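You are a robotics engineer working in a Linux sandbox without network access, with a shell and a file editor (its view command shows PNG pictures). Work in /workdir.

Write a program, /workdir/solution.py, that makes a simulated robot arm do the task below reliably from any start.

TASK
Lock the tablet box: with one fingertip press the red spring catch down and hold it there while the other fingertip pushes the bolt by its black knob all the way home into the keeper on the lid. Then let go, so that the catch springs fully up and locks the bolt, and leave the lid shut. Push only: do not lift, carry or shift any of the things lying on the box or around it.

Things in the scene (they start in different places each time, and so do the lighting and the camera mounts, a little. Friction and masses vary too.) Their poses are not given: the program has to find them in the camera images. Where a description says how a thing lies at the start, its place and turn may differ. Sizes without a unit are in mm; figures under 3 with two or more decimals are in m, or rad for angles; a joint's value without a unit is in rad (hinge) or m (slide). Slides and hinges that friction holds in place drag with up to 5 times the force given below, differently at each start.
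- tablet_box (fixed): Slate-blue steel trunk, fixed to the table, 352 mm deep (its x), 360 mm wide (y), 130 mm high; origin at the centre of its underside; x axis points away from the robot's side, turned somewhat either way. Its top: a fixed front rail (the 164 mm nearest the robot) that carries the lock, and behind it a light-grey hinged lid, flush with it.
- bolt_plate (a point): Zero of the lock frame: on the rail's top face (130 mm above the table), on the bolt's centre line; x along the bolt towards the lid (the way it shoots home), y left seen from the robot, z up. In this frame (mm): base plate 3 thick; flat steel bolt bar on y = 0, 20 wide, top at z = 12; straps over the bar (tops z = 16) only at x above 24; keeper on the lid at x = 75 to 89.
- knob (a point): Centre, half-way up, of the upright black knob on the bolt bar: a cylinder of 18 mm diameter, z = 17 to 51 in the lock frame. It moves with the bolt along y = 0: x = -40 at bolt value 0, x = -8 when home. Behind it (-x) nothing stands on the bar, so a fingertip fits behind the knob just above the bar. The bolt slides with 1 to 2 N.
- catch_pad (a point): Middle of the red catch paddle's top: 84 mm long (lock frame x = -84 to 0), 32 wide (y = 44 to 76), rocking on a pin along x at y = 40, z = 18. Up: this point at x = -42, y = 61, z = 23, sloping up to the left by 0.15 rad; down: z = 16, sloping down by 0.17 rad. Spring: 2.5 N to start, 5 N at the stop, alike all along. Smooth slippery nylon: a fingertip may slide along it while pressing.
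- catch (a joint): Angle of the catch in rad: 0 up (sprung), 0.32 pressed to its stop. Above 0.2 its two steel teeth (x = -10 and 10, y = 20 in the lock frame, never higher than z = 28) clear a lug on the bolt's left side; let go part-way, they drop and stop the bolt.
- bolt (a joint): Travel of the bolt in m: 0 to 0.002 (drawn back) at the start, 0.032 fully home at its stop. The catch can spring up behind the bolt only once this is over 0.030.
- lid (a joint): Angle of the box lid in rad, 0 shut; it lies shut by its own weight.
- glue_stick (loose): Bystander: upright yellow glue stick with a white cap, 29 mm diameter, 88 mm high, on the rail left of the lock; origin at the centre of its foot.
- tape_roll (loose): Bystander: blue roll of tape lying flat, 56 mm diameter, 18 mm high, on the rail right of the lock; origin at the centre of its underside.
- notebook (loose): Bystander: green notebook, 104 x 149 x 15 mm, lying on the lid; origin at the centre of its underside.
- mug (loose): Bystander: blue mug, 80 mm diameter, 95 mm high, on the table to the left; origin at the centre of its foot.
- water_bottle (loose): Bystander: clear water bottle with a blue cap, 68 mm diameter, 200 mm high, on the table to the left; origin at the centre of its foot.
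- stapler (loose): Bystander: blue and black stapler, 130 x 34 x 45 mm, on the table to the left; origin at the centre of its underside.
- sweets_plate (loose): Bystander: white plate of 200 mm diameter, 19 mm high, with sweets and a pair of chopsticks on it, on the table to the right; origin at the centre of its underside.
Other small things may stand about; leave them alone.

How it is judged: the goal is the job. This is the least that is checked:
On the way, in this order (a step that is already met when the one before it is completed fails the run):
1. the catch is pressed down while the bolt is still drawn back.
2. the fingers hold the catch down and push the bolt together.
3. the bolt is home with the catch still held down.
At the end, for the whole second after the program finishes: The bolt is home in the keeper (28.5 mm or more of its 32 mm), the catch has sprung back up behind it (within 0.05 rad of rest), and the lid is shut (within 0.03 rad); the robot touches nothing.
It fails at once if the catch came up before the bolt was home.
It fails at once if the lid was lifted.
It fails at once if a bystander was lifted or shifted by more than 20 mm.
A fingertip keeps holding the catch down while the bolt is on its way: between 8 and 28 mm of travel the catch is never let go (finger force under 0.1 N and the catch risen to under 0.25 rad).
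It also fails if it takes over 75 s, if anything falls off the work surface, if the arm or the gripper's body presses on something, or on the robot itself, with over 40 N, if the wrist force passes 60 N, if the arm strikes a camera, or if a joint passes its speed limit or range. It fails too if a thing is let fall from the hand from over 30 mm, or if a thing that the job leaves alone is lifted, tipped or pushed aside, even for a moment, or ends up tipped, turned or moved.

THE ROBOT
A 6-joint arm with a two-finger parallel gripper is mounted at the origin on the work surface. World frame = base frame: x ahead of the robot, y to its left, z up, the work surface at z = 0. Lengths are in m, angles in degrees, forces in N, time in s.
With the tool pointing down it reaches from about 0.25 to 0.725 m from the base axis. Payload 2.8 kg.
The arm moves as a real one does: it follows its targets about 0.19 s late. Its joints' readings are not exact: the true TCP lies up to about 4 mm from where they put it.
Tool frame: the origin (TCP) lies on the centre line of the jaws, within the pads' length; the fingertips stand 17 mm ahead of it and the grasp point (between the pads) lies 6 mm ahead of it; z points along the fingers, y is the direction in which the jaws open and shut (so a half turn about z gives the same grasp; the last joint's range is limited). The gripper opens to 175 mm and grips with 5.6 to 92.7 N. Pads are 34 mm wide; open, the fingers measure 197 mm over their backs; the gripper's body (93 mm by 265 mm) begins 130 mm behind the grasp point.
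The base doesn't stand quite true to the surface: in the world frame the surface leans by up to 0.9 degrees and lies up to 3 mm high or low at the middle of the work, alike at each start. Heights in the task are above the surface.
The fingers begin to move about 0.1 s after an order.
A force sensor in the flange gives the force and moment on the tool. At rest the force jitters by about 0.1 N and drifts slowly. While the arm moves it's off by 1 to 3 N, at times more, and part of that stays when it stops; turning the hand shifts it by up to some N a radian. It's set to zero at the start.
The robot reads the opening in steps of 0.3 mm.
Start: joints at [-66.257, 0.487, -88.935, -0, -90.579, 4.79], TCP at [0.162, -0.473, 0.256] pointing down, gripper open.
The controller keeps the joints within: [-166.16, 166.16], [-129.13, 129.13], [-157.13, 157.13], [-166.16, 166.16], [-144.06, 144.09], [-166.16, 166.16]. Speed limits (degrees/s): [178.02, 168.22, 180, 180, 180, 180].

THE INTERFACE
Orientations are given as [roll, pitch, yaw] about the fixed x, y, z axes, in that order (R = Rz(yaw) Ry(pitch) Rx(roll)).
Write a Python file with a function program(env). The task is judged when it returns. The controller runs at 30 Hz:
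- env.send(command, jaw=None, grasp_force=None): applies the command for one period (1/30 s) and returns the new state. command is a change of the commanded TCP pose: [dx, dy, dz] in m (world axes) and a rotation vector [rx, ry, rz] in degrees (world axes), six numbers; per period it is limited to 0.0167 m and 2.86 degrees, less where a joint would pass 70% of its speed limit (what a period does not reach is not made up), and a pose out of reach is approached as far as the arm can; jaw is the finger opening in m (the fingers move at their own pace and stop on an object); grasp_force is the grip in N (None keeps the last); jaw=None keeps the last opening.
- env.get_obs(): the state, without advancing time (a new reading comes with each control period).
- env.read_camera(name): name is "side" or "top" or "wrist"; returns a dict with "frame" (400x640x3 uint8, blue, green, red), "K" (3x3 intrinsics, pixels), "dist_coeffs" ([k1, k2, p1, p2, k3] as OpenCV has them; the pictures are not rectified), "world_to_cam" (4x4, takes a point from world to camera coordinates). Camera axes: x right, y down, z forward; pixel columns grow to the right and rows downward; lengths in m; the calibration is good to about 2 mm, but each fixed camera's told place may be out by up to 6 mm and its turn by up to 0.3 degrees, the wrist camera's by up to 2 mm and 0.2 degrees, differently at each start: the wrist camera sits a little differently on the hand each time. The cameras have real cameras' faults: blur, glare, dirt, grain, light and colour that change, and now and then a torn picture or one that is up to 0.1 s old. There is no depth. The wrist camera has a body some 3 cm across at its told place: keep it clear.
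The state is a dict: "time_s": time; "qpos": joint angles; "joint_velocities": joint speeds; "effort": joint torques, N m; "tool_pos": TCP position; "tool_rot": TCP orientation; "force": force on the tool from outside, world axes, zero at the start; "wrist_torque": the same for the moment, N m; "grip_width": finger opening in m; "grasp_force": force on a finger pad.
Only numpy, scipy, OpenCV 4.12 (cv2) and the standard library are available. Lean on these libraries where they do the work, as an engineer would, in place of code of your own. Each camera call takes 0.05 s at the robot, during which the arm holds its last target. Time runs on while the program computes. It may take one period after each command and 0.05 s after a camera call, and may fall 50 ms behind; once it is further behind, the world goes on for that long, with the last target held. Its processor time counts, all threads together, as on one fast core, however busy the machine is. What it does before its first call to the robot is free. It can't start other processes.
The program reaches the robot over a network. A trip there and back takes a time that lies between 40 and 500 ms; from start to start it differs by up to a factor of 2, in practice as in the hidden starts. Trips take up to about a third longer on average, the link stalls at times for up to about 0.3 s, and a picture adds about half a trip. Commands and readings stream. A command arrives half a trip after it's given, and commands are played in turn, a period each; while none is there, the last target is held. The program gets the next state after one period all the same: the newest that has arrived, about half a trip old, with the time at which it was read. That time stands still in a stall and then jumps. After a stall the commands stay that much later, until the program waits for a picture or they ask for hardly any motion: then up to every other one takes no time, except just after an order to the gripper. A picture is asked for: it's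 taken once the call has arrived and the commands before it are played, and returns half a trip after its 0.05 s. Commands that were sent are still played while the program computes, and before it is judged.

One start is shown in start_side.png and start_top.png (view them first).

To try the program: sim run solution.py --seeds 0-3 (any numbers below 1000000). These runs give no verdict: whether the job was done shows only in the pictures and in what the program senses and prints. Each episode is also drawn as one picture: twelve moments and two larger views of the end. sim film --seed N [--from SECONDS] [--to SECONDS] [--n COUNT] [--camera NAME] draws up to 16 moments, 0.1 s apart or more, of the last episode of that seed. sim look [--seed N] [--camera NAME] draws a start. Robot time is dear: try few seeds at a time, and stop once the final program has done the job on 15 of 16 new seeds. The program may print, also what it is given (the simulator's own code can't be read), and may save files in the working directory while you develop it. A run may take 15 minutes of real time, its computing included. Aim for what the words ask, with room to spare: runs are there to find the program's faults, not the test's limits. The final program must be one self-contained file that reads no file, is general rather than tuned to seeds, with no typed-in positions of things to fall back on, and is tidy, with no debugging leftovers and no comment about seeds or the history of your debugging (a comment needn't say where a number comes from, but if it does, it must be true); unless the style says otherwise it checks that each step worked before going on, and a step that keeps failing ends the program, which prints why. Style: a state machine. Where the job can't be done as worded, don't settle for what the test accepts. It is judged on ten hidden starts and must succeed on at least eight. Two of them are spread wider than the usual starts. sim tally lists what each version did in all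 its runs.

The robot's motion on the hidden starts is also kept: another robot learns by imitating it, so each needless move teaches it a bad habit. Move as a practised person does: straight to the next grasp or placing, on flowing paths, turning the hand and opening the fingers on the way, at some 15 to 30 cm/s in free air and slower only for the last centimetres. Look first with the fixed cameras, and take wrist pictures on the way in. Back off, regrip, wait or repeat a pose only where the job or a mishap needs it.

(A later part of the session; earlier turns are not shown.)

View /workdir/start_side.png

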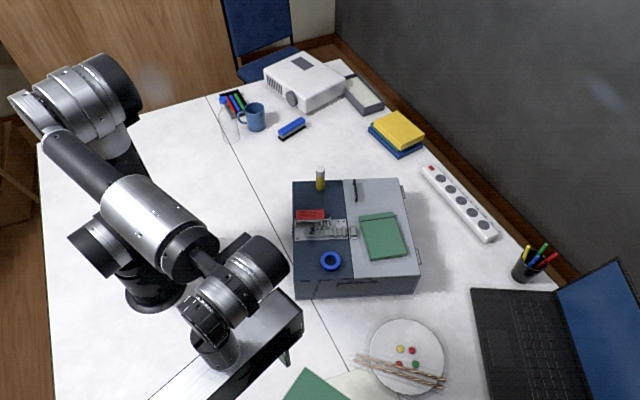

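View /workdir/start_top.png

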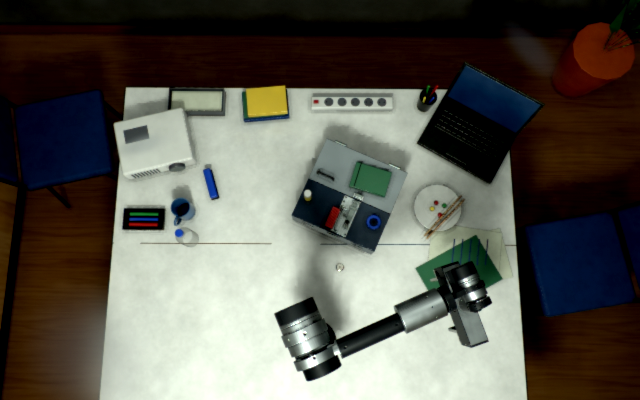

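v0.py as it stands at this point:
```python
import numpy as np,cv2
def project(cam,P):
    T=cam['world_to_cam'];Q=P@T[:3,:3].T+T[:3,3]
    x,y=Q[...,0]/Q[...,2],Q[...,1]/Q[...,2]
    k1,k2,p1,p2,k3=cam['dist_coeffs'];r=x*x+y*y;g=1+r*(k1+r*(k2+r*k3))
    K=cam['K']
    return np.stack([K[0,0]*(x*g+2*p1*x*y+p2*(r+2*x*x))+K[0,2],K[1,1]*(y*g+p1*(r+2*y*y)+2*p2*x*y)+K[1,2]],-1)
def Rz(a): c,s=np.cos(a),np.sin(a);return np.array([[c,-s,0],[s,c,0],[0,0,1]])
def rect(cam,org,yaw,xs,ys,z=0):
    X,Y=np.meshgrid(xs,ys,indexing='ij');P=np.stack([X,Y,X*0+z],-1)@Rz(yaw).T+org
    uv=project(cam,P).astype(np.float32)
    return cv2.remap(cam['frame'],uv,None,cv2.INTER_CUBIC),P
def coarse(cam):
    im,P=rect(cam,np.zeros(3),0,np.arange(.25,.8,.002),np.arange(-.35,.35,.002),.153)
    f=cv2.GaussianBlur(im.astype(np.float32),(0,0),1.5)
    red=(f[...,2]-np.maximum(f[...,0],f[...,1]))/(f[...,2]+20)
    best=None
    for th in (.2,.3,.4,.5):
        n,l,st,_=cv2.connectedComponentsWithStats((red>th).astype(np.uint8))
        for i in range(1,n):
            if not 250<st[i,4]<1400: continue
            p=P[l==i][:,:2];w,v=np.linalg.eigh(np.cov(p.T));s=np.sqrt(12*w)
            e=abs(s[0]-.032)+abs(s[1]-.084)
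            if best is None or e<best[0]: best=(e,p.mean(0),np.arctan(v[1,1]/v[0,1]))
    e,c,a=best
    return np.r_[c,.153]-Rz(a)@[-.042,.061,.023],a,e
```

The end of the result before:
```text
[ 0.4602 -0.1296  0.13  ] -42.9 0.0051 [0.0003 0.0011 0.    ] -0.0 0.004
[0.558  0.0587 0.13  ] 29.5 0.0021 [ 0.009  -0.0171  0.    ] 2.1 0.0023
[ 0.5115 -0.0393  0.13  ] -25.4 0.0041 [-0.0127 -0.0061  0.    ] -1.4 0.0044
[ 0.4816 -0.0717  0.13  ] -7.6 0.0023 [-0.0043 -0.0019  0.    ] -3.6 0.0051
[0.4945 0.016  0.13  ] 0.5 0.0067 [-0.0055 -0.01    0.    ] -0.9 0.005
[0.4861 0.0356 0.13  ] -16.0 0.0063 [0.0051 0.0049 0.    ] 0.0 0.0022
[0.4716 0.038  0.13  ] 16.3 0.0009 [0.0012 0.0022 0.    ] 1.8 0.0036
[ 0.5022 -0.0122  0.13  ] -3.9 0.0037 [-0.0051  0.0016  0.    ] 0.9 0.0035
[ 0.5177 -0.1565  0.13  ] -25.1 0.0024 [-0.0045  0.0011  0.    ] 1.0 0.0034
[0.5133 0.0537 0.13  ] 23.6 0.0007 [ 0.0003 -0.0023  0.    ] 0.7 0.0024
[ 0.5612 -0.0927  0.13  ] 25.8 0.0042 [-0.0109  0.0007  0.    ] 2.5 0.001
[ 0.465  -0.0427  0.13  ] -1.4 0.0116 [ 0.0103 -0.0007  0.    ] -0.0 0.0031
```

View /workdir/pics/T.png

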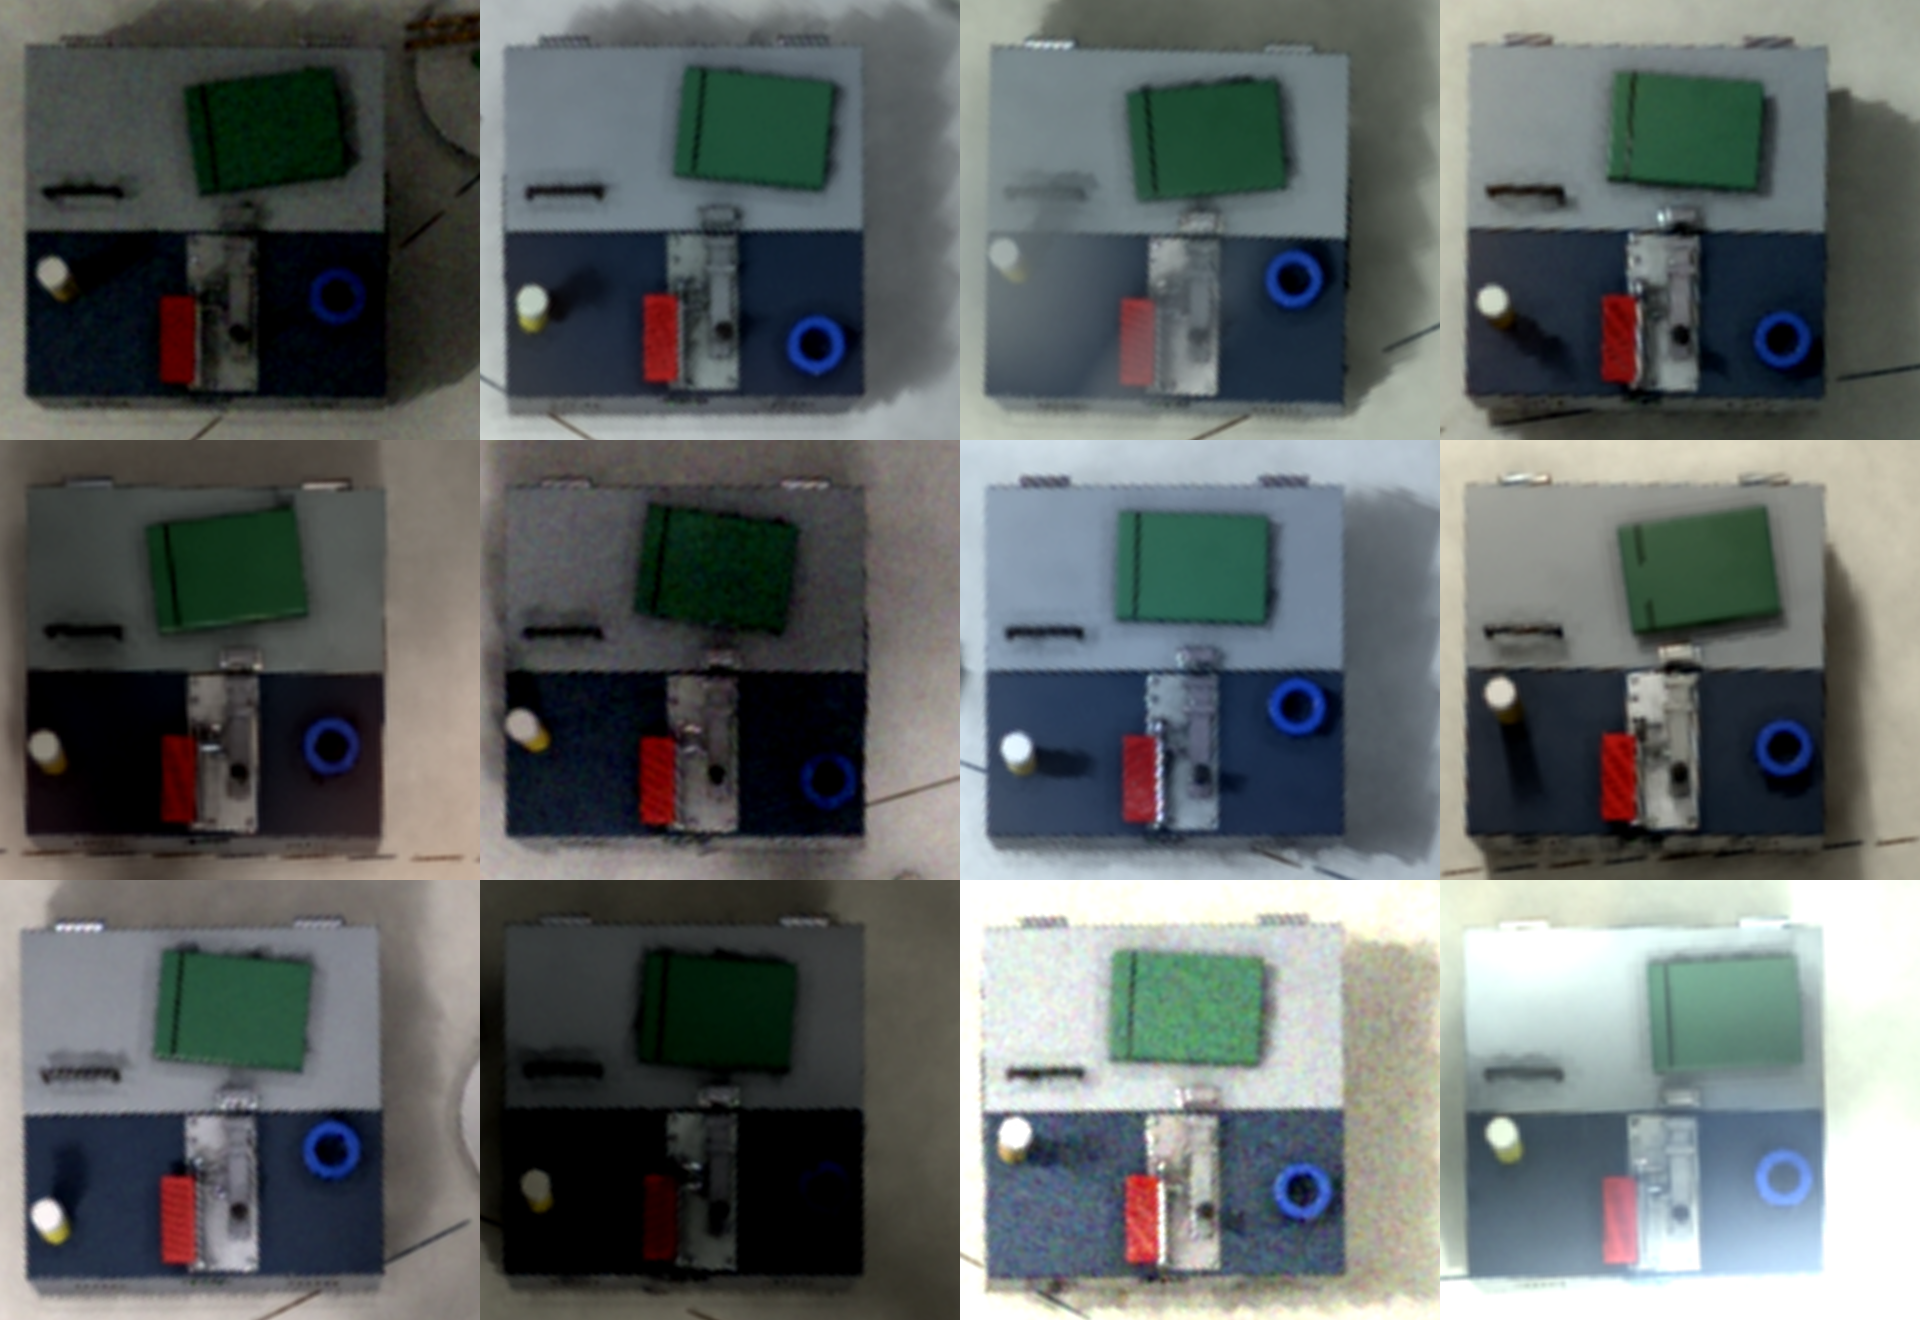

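```bash
cd /workdir; cat v0.py > hov.py; cat >> hov.py <<'E'
import pickle,time
from scipy.spatial.transform import Rotation as R
def program(env):
    o=env.get_obs()
    d={n:env.read_camera(n) for n in ("top","side")}
    o1,a1,_=coarse(d['top']);o2,a2,_=coarse(d['side'])
    org=(o1+o2)/2;a=(a1+a2)/2
    p=o['tool_pos'].copy();r=R.from_euler('xyz',o['tool_rot'],degrees=True)
    d['org']=org;d['a']=a;d['w']=[];log=[]
    for loc,T in(([-.072,.033,.13],3),([-.072,.033,.077],.8)):
        p1=org+Rz(a)@loc;r1=R.from_euler('xyz',[np.pi,0,a]);n=int(T*30)
        t=np.linspace(0,1,n+1);s=np.diff(t**3*(10-15*t+6*t*t));rv=(r1*r.inv()).as_rotvec(degrees=True)
        for k in list(s)+[0]*15:
            o=env.send(np.r_[(p1-p)*k,rv*k],jaw=.056);log.append(o)
        p,r=p1,r1
        c=env.read_camera('wrist');o=env.get_obs();d['w'].append((c,o));print(o['tool_pos']-p,o['tool_rot'],o['force'],o['grip_width'],o['qpos'])
    d['log']=log
    pickle.dump(d,open("/workdir/data/h_%d.pkl"%time.time_ns(),"wb"))
E
sim run hov.py --seeds 0-3
cat > a3.py <<'E'
import pickle,glob
from v0 import *
L=[]
for f in sorted(glob.glob('data/h_*.pkl')):
    d=pickle.load(open(f,'rb'))
    L.append(np.hstack([d['w'][0][0]['frame'],d['w'][1][0]['frame'],cv2.resize(d['w'][1][0]['frame'][130:230,220:380],None,fx=4,fy=4,interpolation=cv2.INTER_CUBIC)]))
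cv2.imwrite('pics/T.png',np.vstack(L))
E
python3 a3.py
```

View /workdir/pics/T.png

```text
seed 0: ran (7.92 s)
  peaks (forces smoothed over 0.04 s; joint_speed as a share of its limit): {'wrist_N': 1.12, 'joint_speed': 0.3}
  printed:
    [ 4.46732077e-05 -3.77154419e-04  6.28642731e-04] [ 1.79999120e+02 -6.98071414e-02 -2.60817221e+01] [-4.44876698 -1.25244883  0.19115145] 0.055968 [ 7.63561561e+00 -6.87314848e+00 -9.54166976e+01 -3.94937061e-02
     -9.13988746e+01  3.37163542e+01]
    [ 0.00014729 -0.00030293  0.00073363] [-1.79992690e+02 -8.19401013e-02 -2.60765035e+01] [-4.15956784 -0.41520725  0.03722653] 0.055968 [ 7.64312146e+00 -6.62685678e+00 -1.01315299e+02 -3.95432191e-02
     -8.52393454e+01  3.37228767e+01]
seed 1: ran (7.84 s)
  peaks (forces smoothed over 0.04 s; joint_speed as a share of its limit): {'wrist_N': 1.0, 'joint_speed': 0.31}
  printed:
    [ 6.38326267e-05 -5.11766967e-04  6.56811103e-04] [ 1.79982530e+02 -6.48669059e-02  3.05617910e+01] [-0.06658299  5.82551257 -0.19088589] 0.055968 [ 9.81931460e+00 -1.92943253e+00 -9.07341726e+01  6.63738240e-03
     -9.11284102e+01 -2.07423319e+01]
    [ 0.00014989 -0.00028135  0.00074241] [ 1.79996858e+02 -8.53881629e-02  3.05747606e+01] [-0.06019176  6.08559687  0.32988447] 0.055968 [ 9.82780076e+00 -1.64338934e+00 -9.65797662e+01  2.74151724e-02
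     -8.49826598e+01 -2.07493359e+01]
seed 2: ran (7.41 s)
  peaks (forces smoothed over 0.04 s; joint_speed as a share of its limit): {'wrist_N': 1.1, 'joint_speed': 0.25}
  printed:
    [ 3.42716254e-05 -3.86863413e-04  6.26691748e-04] [ 1.79998450e+02 -7.03550037e-02 -4.29674473e+01] [0.04372287 0.20794052 0.40416735] 0.055968 [-1.87245769e+00 -1.04398209e+01 -9.86034538e+01 -4.74361532e-02
     -9.17843643e+01  4.10934920e+01]
    [ 0.0001653  -0.00031838  0.00077816] [-1.79988692e+02 -8.50386516e-02 -4.29593991e+01] [-0.04132059  0.51684143  0.65094166] 0.055968 [-1.86284160e+00 -1.02529052e+01 -1.04558318e+02 -4.75149785e-02
     -8.56230697e+01  4.11001457e+01]
seed 3: ran (7.37 s)
  peaks (forces smoothed over 0.04 s; joint_speed as a share of its limit): {'wrist_N': 1.14, 'joint_speed': 0.27}
  printed:
    [ 4.19276495e-05 -3.88430520e-04  6.26322937e-04] [ 1.79997791e+02 -6.98518111e-02 -9.46278523e+00] [-1.25679075 -0.14202117 -0.20410792] 0.055968 [ 1.83366549e+00 -1.35913553e+01 -1.01286103e+02 -1.58607587e-02
     -9.22371863e+01  1.12958235e+01]
    [ 0.00015275 -0.00031761  0.00072065] [-1.79999663e+02 -8.21348707e-02 -9.45443467e+00] [-1.40913418  0.09969027 -0.22776166] 0.055968 [ 1.84291163e+00 -1.34689564e+01 -1.07307713e+02 -1.57968097e-02
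     -8.60806341e+01  1.12984147e+01]
seed 0 drawn, picture: /workdir/pics/film_16_0.png
seed 1 drawn, picture: /workdir/pics/film_16_1.png
seed 2 drawn, picture: /workdir/pics/film_16_2.png
seed 3 drawn, picture: /workdir/pics/film_16_3.png
4 run
```

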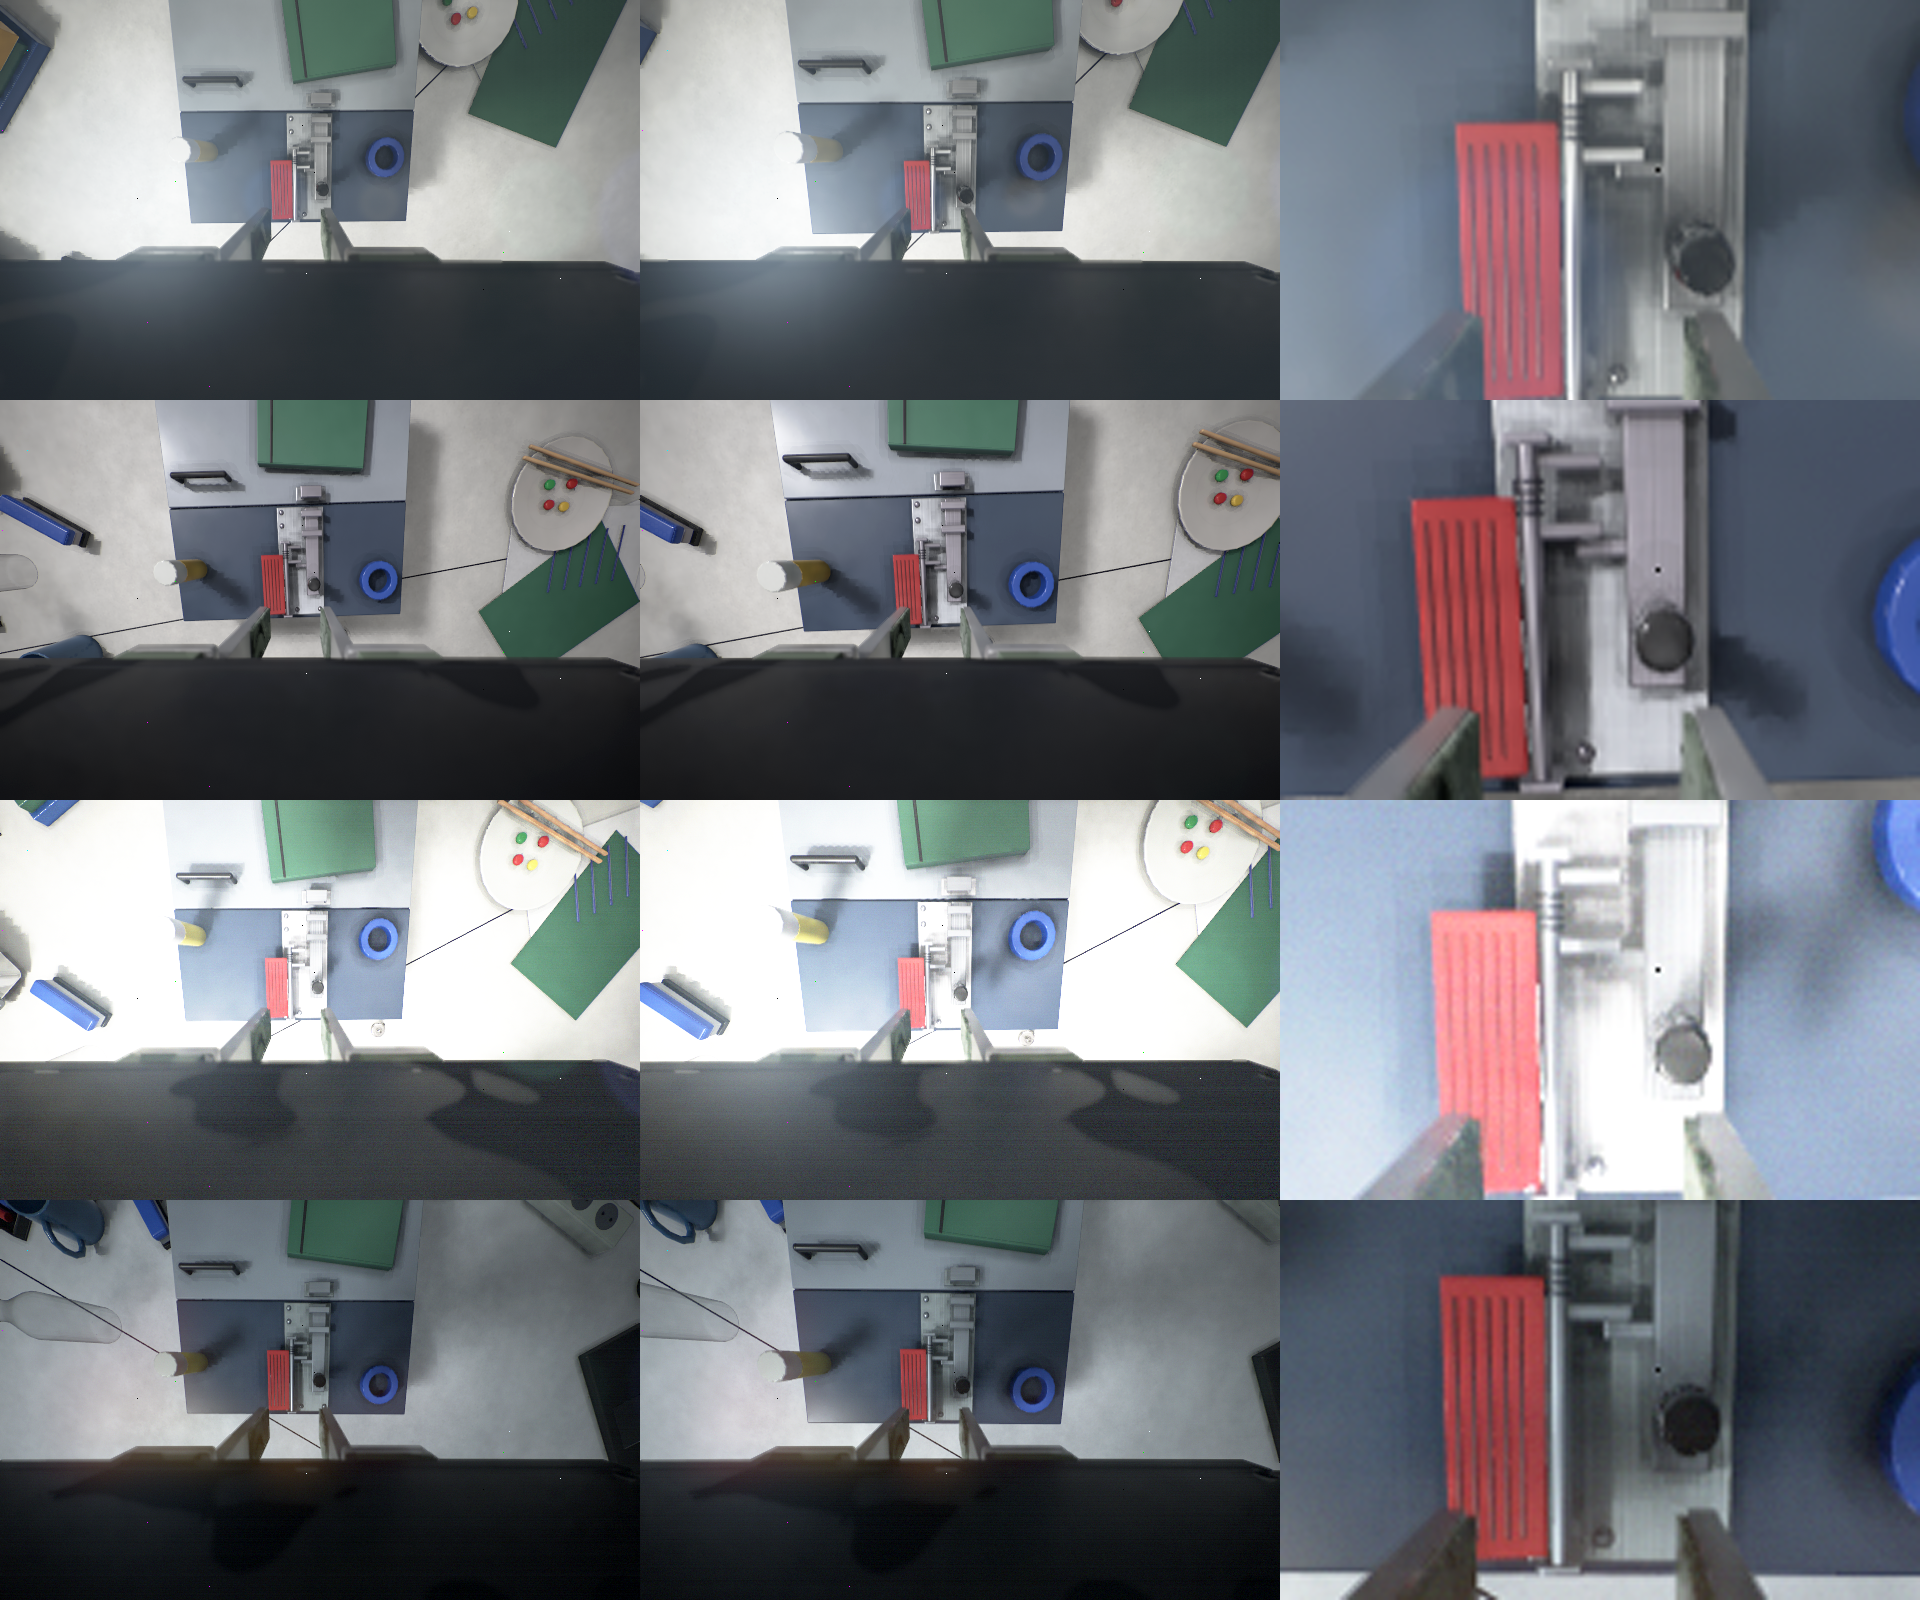

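```bash
cd /workdir; cat > v1.py <<'E'
from v0 import *
from scipy.optimize import least_squares
from scipy.ndimage import gaussian_filter1d
from scipy.spatial.transform import Rotation as R
# name,start,end,normal(dir in which channel rises),channel,n
E=[('railL',(-88,215,0),(62,215,0),(0,1,0),0,24),
('railR',(-88,-145,0),(62,-145,0),(0,-1,0),0,24),
('frontL',(-95,110,0),(-95,208,0),(-1,0,0),0,14),
('frontR',(-95,-138,0),(-95,-45,0),(-1,0,0),0,14),
('seamL',(70,62,0),(70,208,0),(1,0,0),0,20),
('seamR',(70,-138,0),(70,-30,0),(1,0,0),0,20),
('plateR',(-55,-19,3),(60,-19,3),(0,1,0),0,14),
('plateL',(25,53,3),(60,53,3),(0,-1,0),0,6),
('padF',(0,48,21),(0,72,24.7),(-1,0,0),1,10),
('padL',(-50,75.3,25.3),(-4,75.3,25.3),(0,-1,0),1,14),
('padR',(-70,43.7,20.6),(-4,43.7,20.6),(0,1,0),1,14),
('padB',(-84,48,21),(-84,58,22.5),(1,0,0),1,4),
]
P=np.vstack([np.linspace(e[1],e[2],e[5]) for e in E])/1e3
N=np.vstack([np.tile(e[3],(e[5],1)) for e in E]).astype(float)
C=np.concatenate([[e[4]]*e[5] for e in E]);I=np.concatenate([[i]*e[5] for i,e in enumerate(E)])
def W(q,P): return P@(R.from_euler('xyz',[q[4],q[5],0]).as_matrix()@Rz(q[3])).T+q[:3]
def fit(cam,org,a,tilt=True):
    f=cam['frame'].astype(np.float32)
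    ch=np.dstack([np.log(f[...,2]+f[...,1]+20),(f[...,2]-f[...,1])/255])
    q=np.r_[org,a,0,0]
    for reach in (14,5,3):
        u=project(cam,W(q,P));t=project(cam,W(q,P+1e-3*np.cross(N,[0,0,1])))-u;t/=np.linalg.norm(t,axis=1)[:,None]
        n=np.c_[t[:,1],-t[:,0]];n*=np.sign(np.sum(n*(project(cam,W(q,P+1e-3*N))-u),1))[:,None]
        s=np.arange(-reach-2,reach+2.01,.125)
        pr=sum(cv2.remap(ch,(u[:,None]+n[:,None]*s[:,None]+k*t[:,None]).astype(np.float32),None,cv2.INTER_LINEAR) for k in(-1,0,1))[np.arange(len(P)),:,C]
        g=gaussian_filter1d(pr,6,axis=1,order=1)
        m=u+n*s[g.argmax(1)][:,None]
        res=lambda q:np.r_[np.sum((project(cam,W(q,P))-m)*n,1),q[4:]*(10 if tilt else 1e5)]
        r=least_squares(res,q,loss='cauchy',f_scale=reach/6,x_scale=.01);q=r.x
    sc=np.sum(n*(project(cam,W(q,P+1e-3*N))-project(cam,W(q,P))),1)
    e=-r.fun[:-2]/sc*N.sum(1)
    return q,np.array([np.median(e[I==i]) for i in range(len(E))])
if __name__=='__main__':
  import glob,pickle
  np.set_printoptions(precision=1,suppress=True,linewidth=200)
  print([e[0] for e in E]);L=[]
  for f in sorted(glob.glob('data/h_*.pkl')):
    d=pickle.load(open(f,'rb'))
    for c,o in d['w']:
        q,e=fit(c,d['org'],d['a'])
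        print((q[:3]-d['org'])*1e3,np.degrees(q[3:]),e)
    k=8;im=cv2.resize(c['frame'][150:270,230:350],None,fx=k,fy=k,interpolation=cv2.INTER_CUBIC)
    def draw(Pw,col):
        u=(project(c,Pw)-[230,150]+.5)*k-.5;cv2.polylines(im,[u.round().astype(np.int32)],True,col,1)
    th=np.linspace(0,6.28,30);draw(W(q,np.c_[-.04+.009*np.cos(th),.009*np.sin(th),th*0+.051]),(0,255,0))
    Rt=R.from_euler('xyz',o['tool_rot'],degrees=True)
    for s in(-1,1):
        h=o['grip_width']/2
        draw(Rt.apply([[.017,s*h,.017],[.017,s*(h+.011),.017],[.017,s*(h+.011),-.05],[.017,s*h,-.05],[.017,s*h,.017],[-.017,s*h,.017]])+o['tool_pos'],(0,255,255))
    L.append(im)
  cv2.imwrite('pics/T.png',np.vstack([np.hstack(L[:2]),np.hstack(L[2:4])]))
E
python3 v1.py
```

View /workdir/pics/T.png

View /workdir/pics/film_16_1.png

```text
['railL', 'railR', 'frontL', 'frontR', 'seamL', 'seamR', 'plateR', 'plateL', 'padF', 'padL', 'padR', 'padB']
[-6.9  5.2 -5.7] [-42.5   0.5  -0.2] [-0.2 -0.  -0.4 -0.   0.2 -0.   0.5 -1.4  0.2 -0.   0.2 -0.3]
[-6.9  5.1 -5.4] [-42.5   0.4  -0.3] [-0.1 -0.  -0.8  0.   0.1 -0.   0.3 -1.5  0.1 -0.   0.1 -0. ]
[ 1.8 12.3 -3.2] [-7.8  0.4 -0.4] [-0.3  0.2 -0.8 -0.4  0.3  0.1  0.5 -1.3 -0.  -0.1 -0.1 -0.3]
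[ 1.8 11.9 -3.3] [-7.8  0.4 -0.5] [-0.3  0.1 -0.8 -0.4  0.2  0.1  0.5 -1.2  0.2 -0.2  0.  -0.4]
[-2.2  8.3 -4.4] [-25.8   0.5  -0.1] [ 0.2 -0.2  0.2  0.2 -0.1 -0.3  0.3 -1.2  0.4  0.3 -0.4 -1. ]
[-2.1  7.8 -4.1] [-25.7   0.5  -0.2] [ 0.1 -0.   0.1 -0.1 -0.3  0.   0.1 -1.3  0.4  0.2 -0.4 -1. ]
[ 2.   4.2 -2.5] [30.3  0.1 -0.2] [-0.2  0.  -0.6 -0.   0.2 -0.   0.5 -1.4  0.2 -0.  -0.  -0.2]
[ 2.   4.  -2.4] [30.3  0.1 -0.3] [-0.2  0.1 -0.6 -0.2 -0.   0.1  0.3 -1.5  0.2 -0.   0.1  0.1]
```

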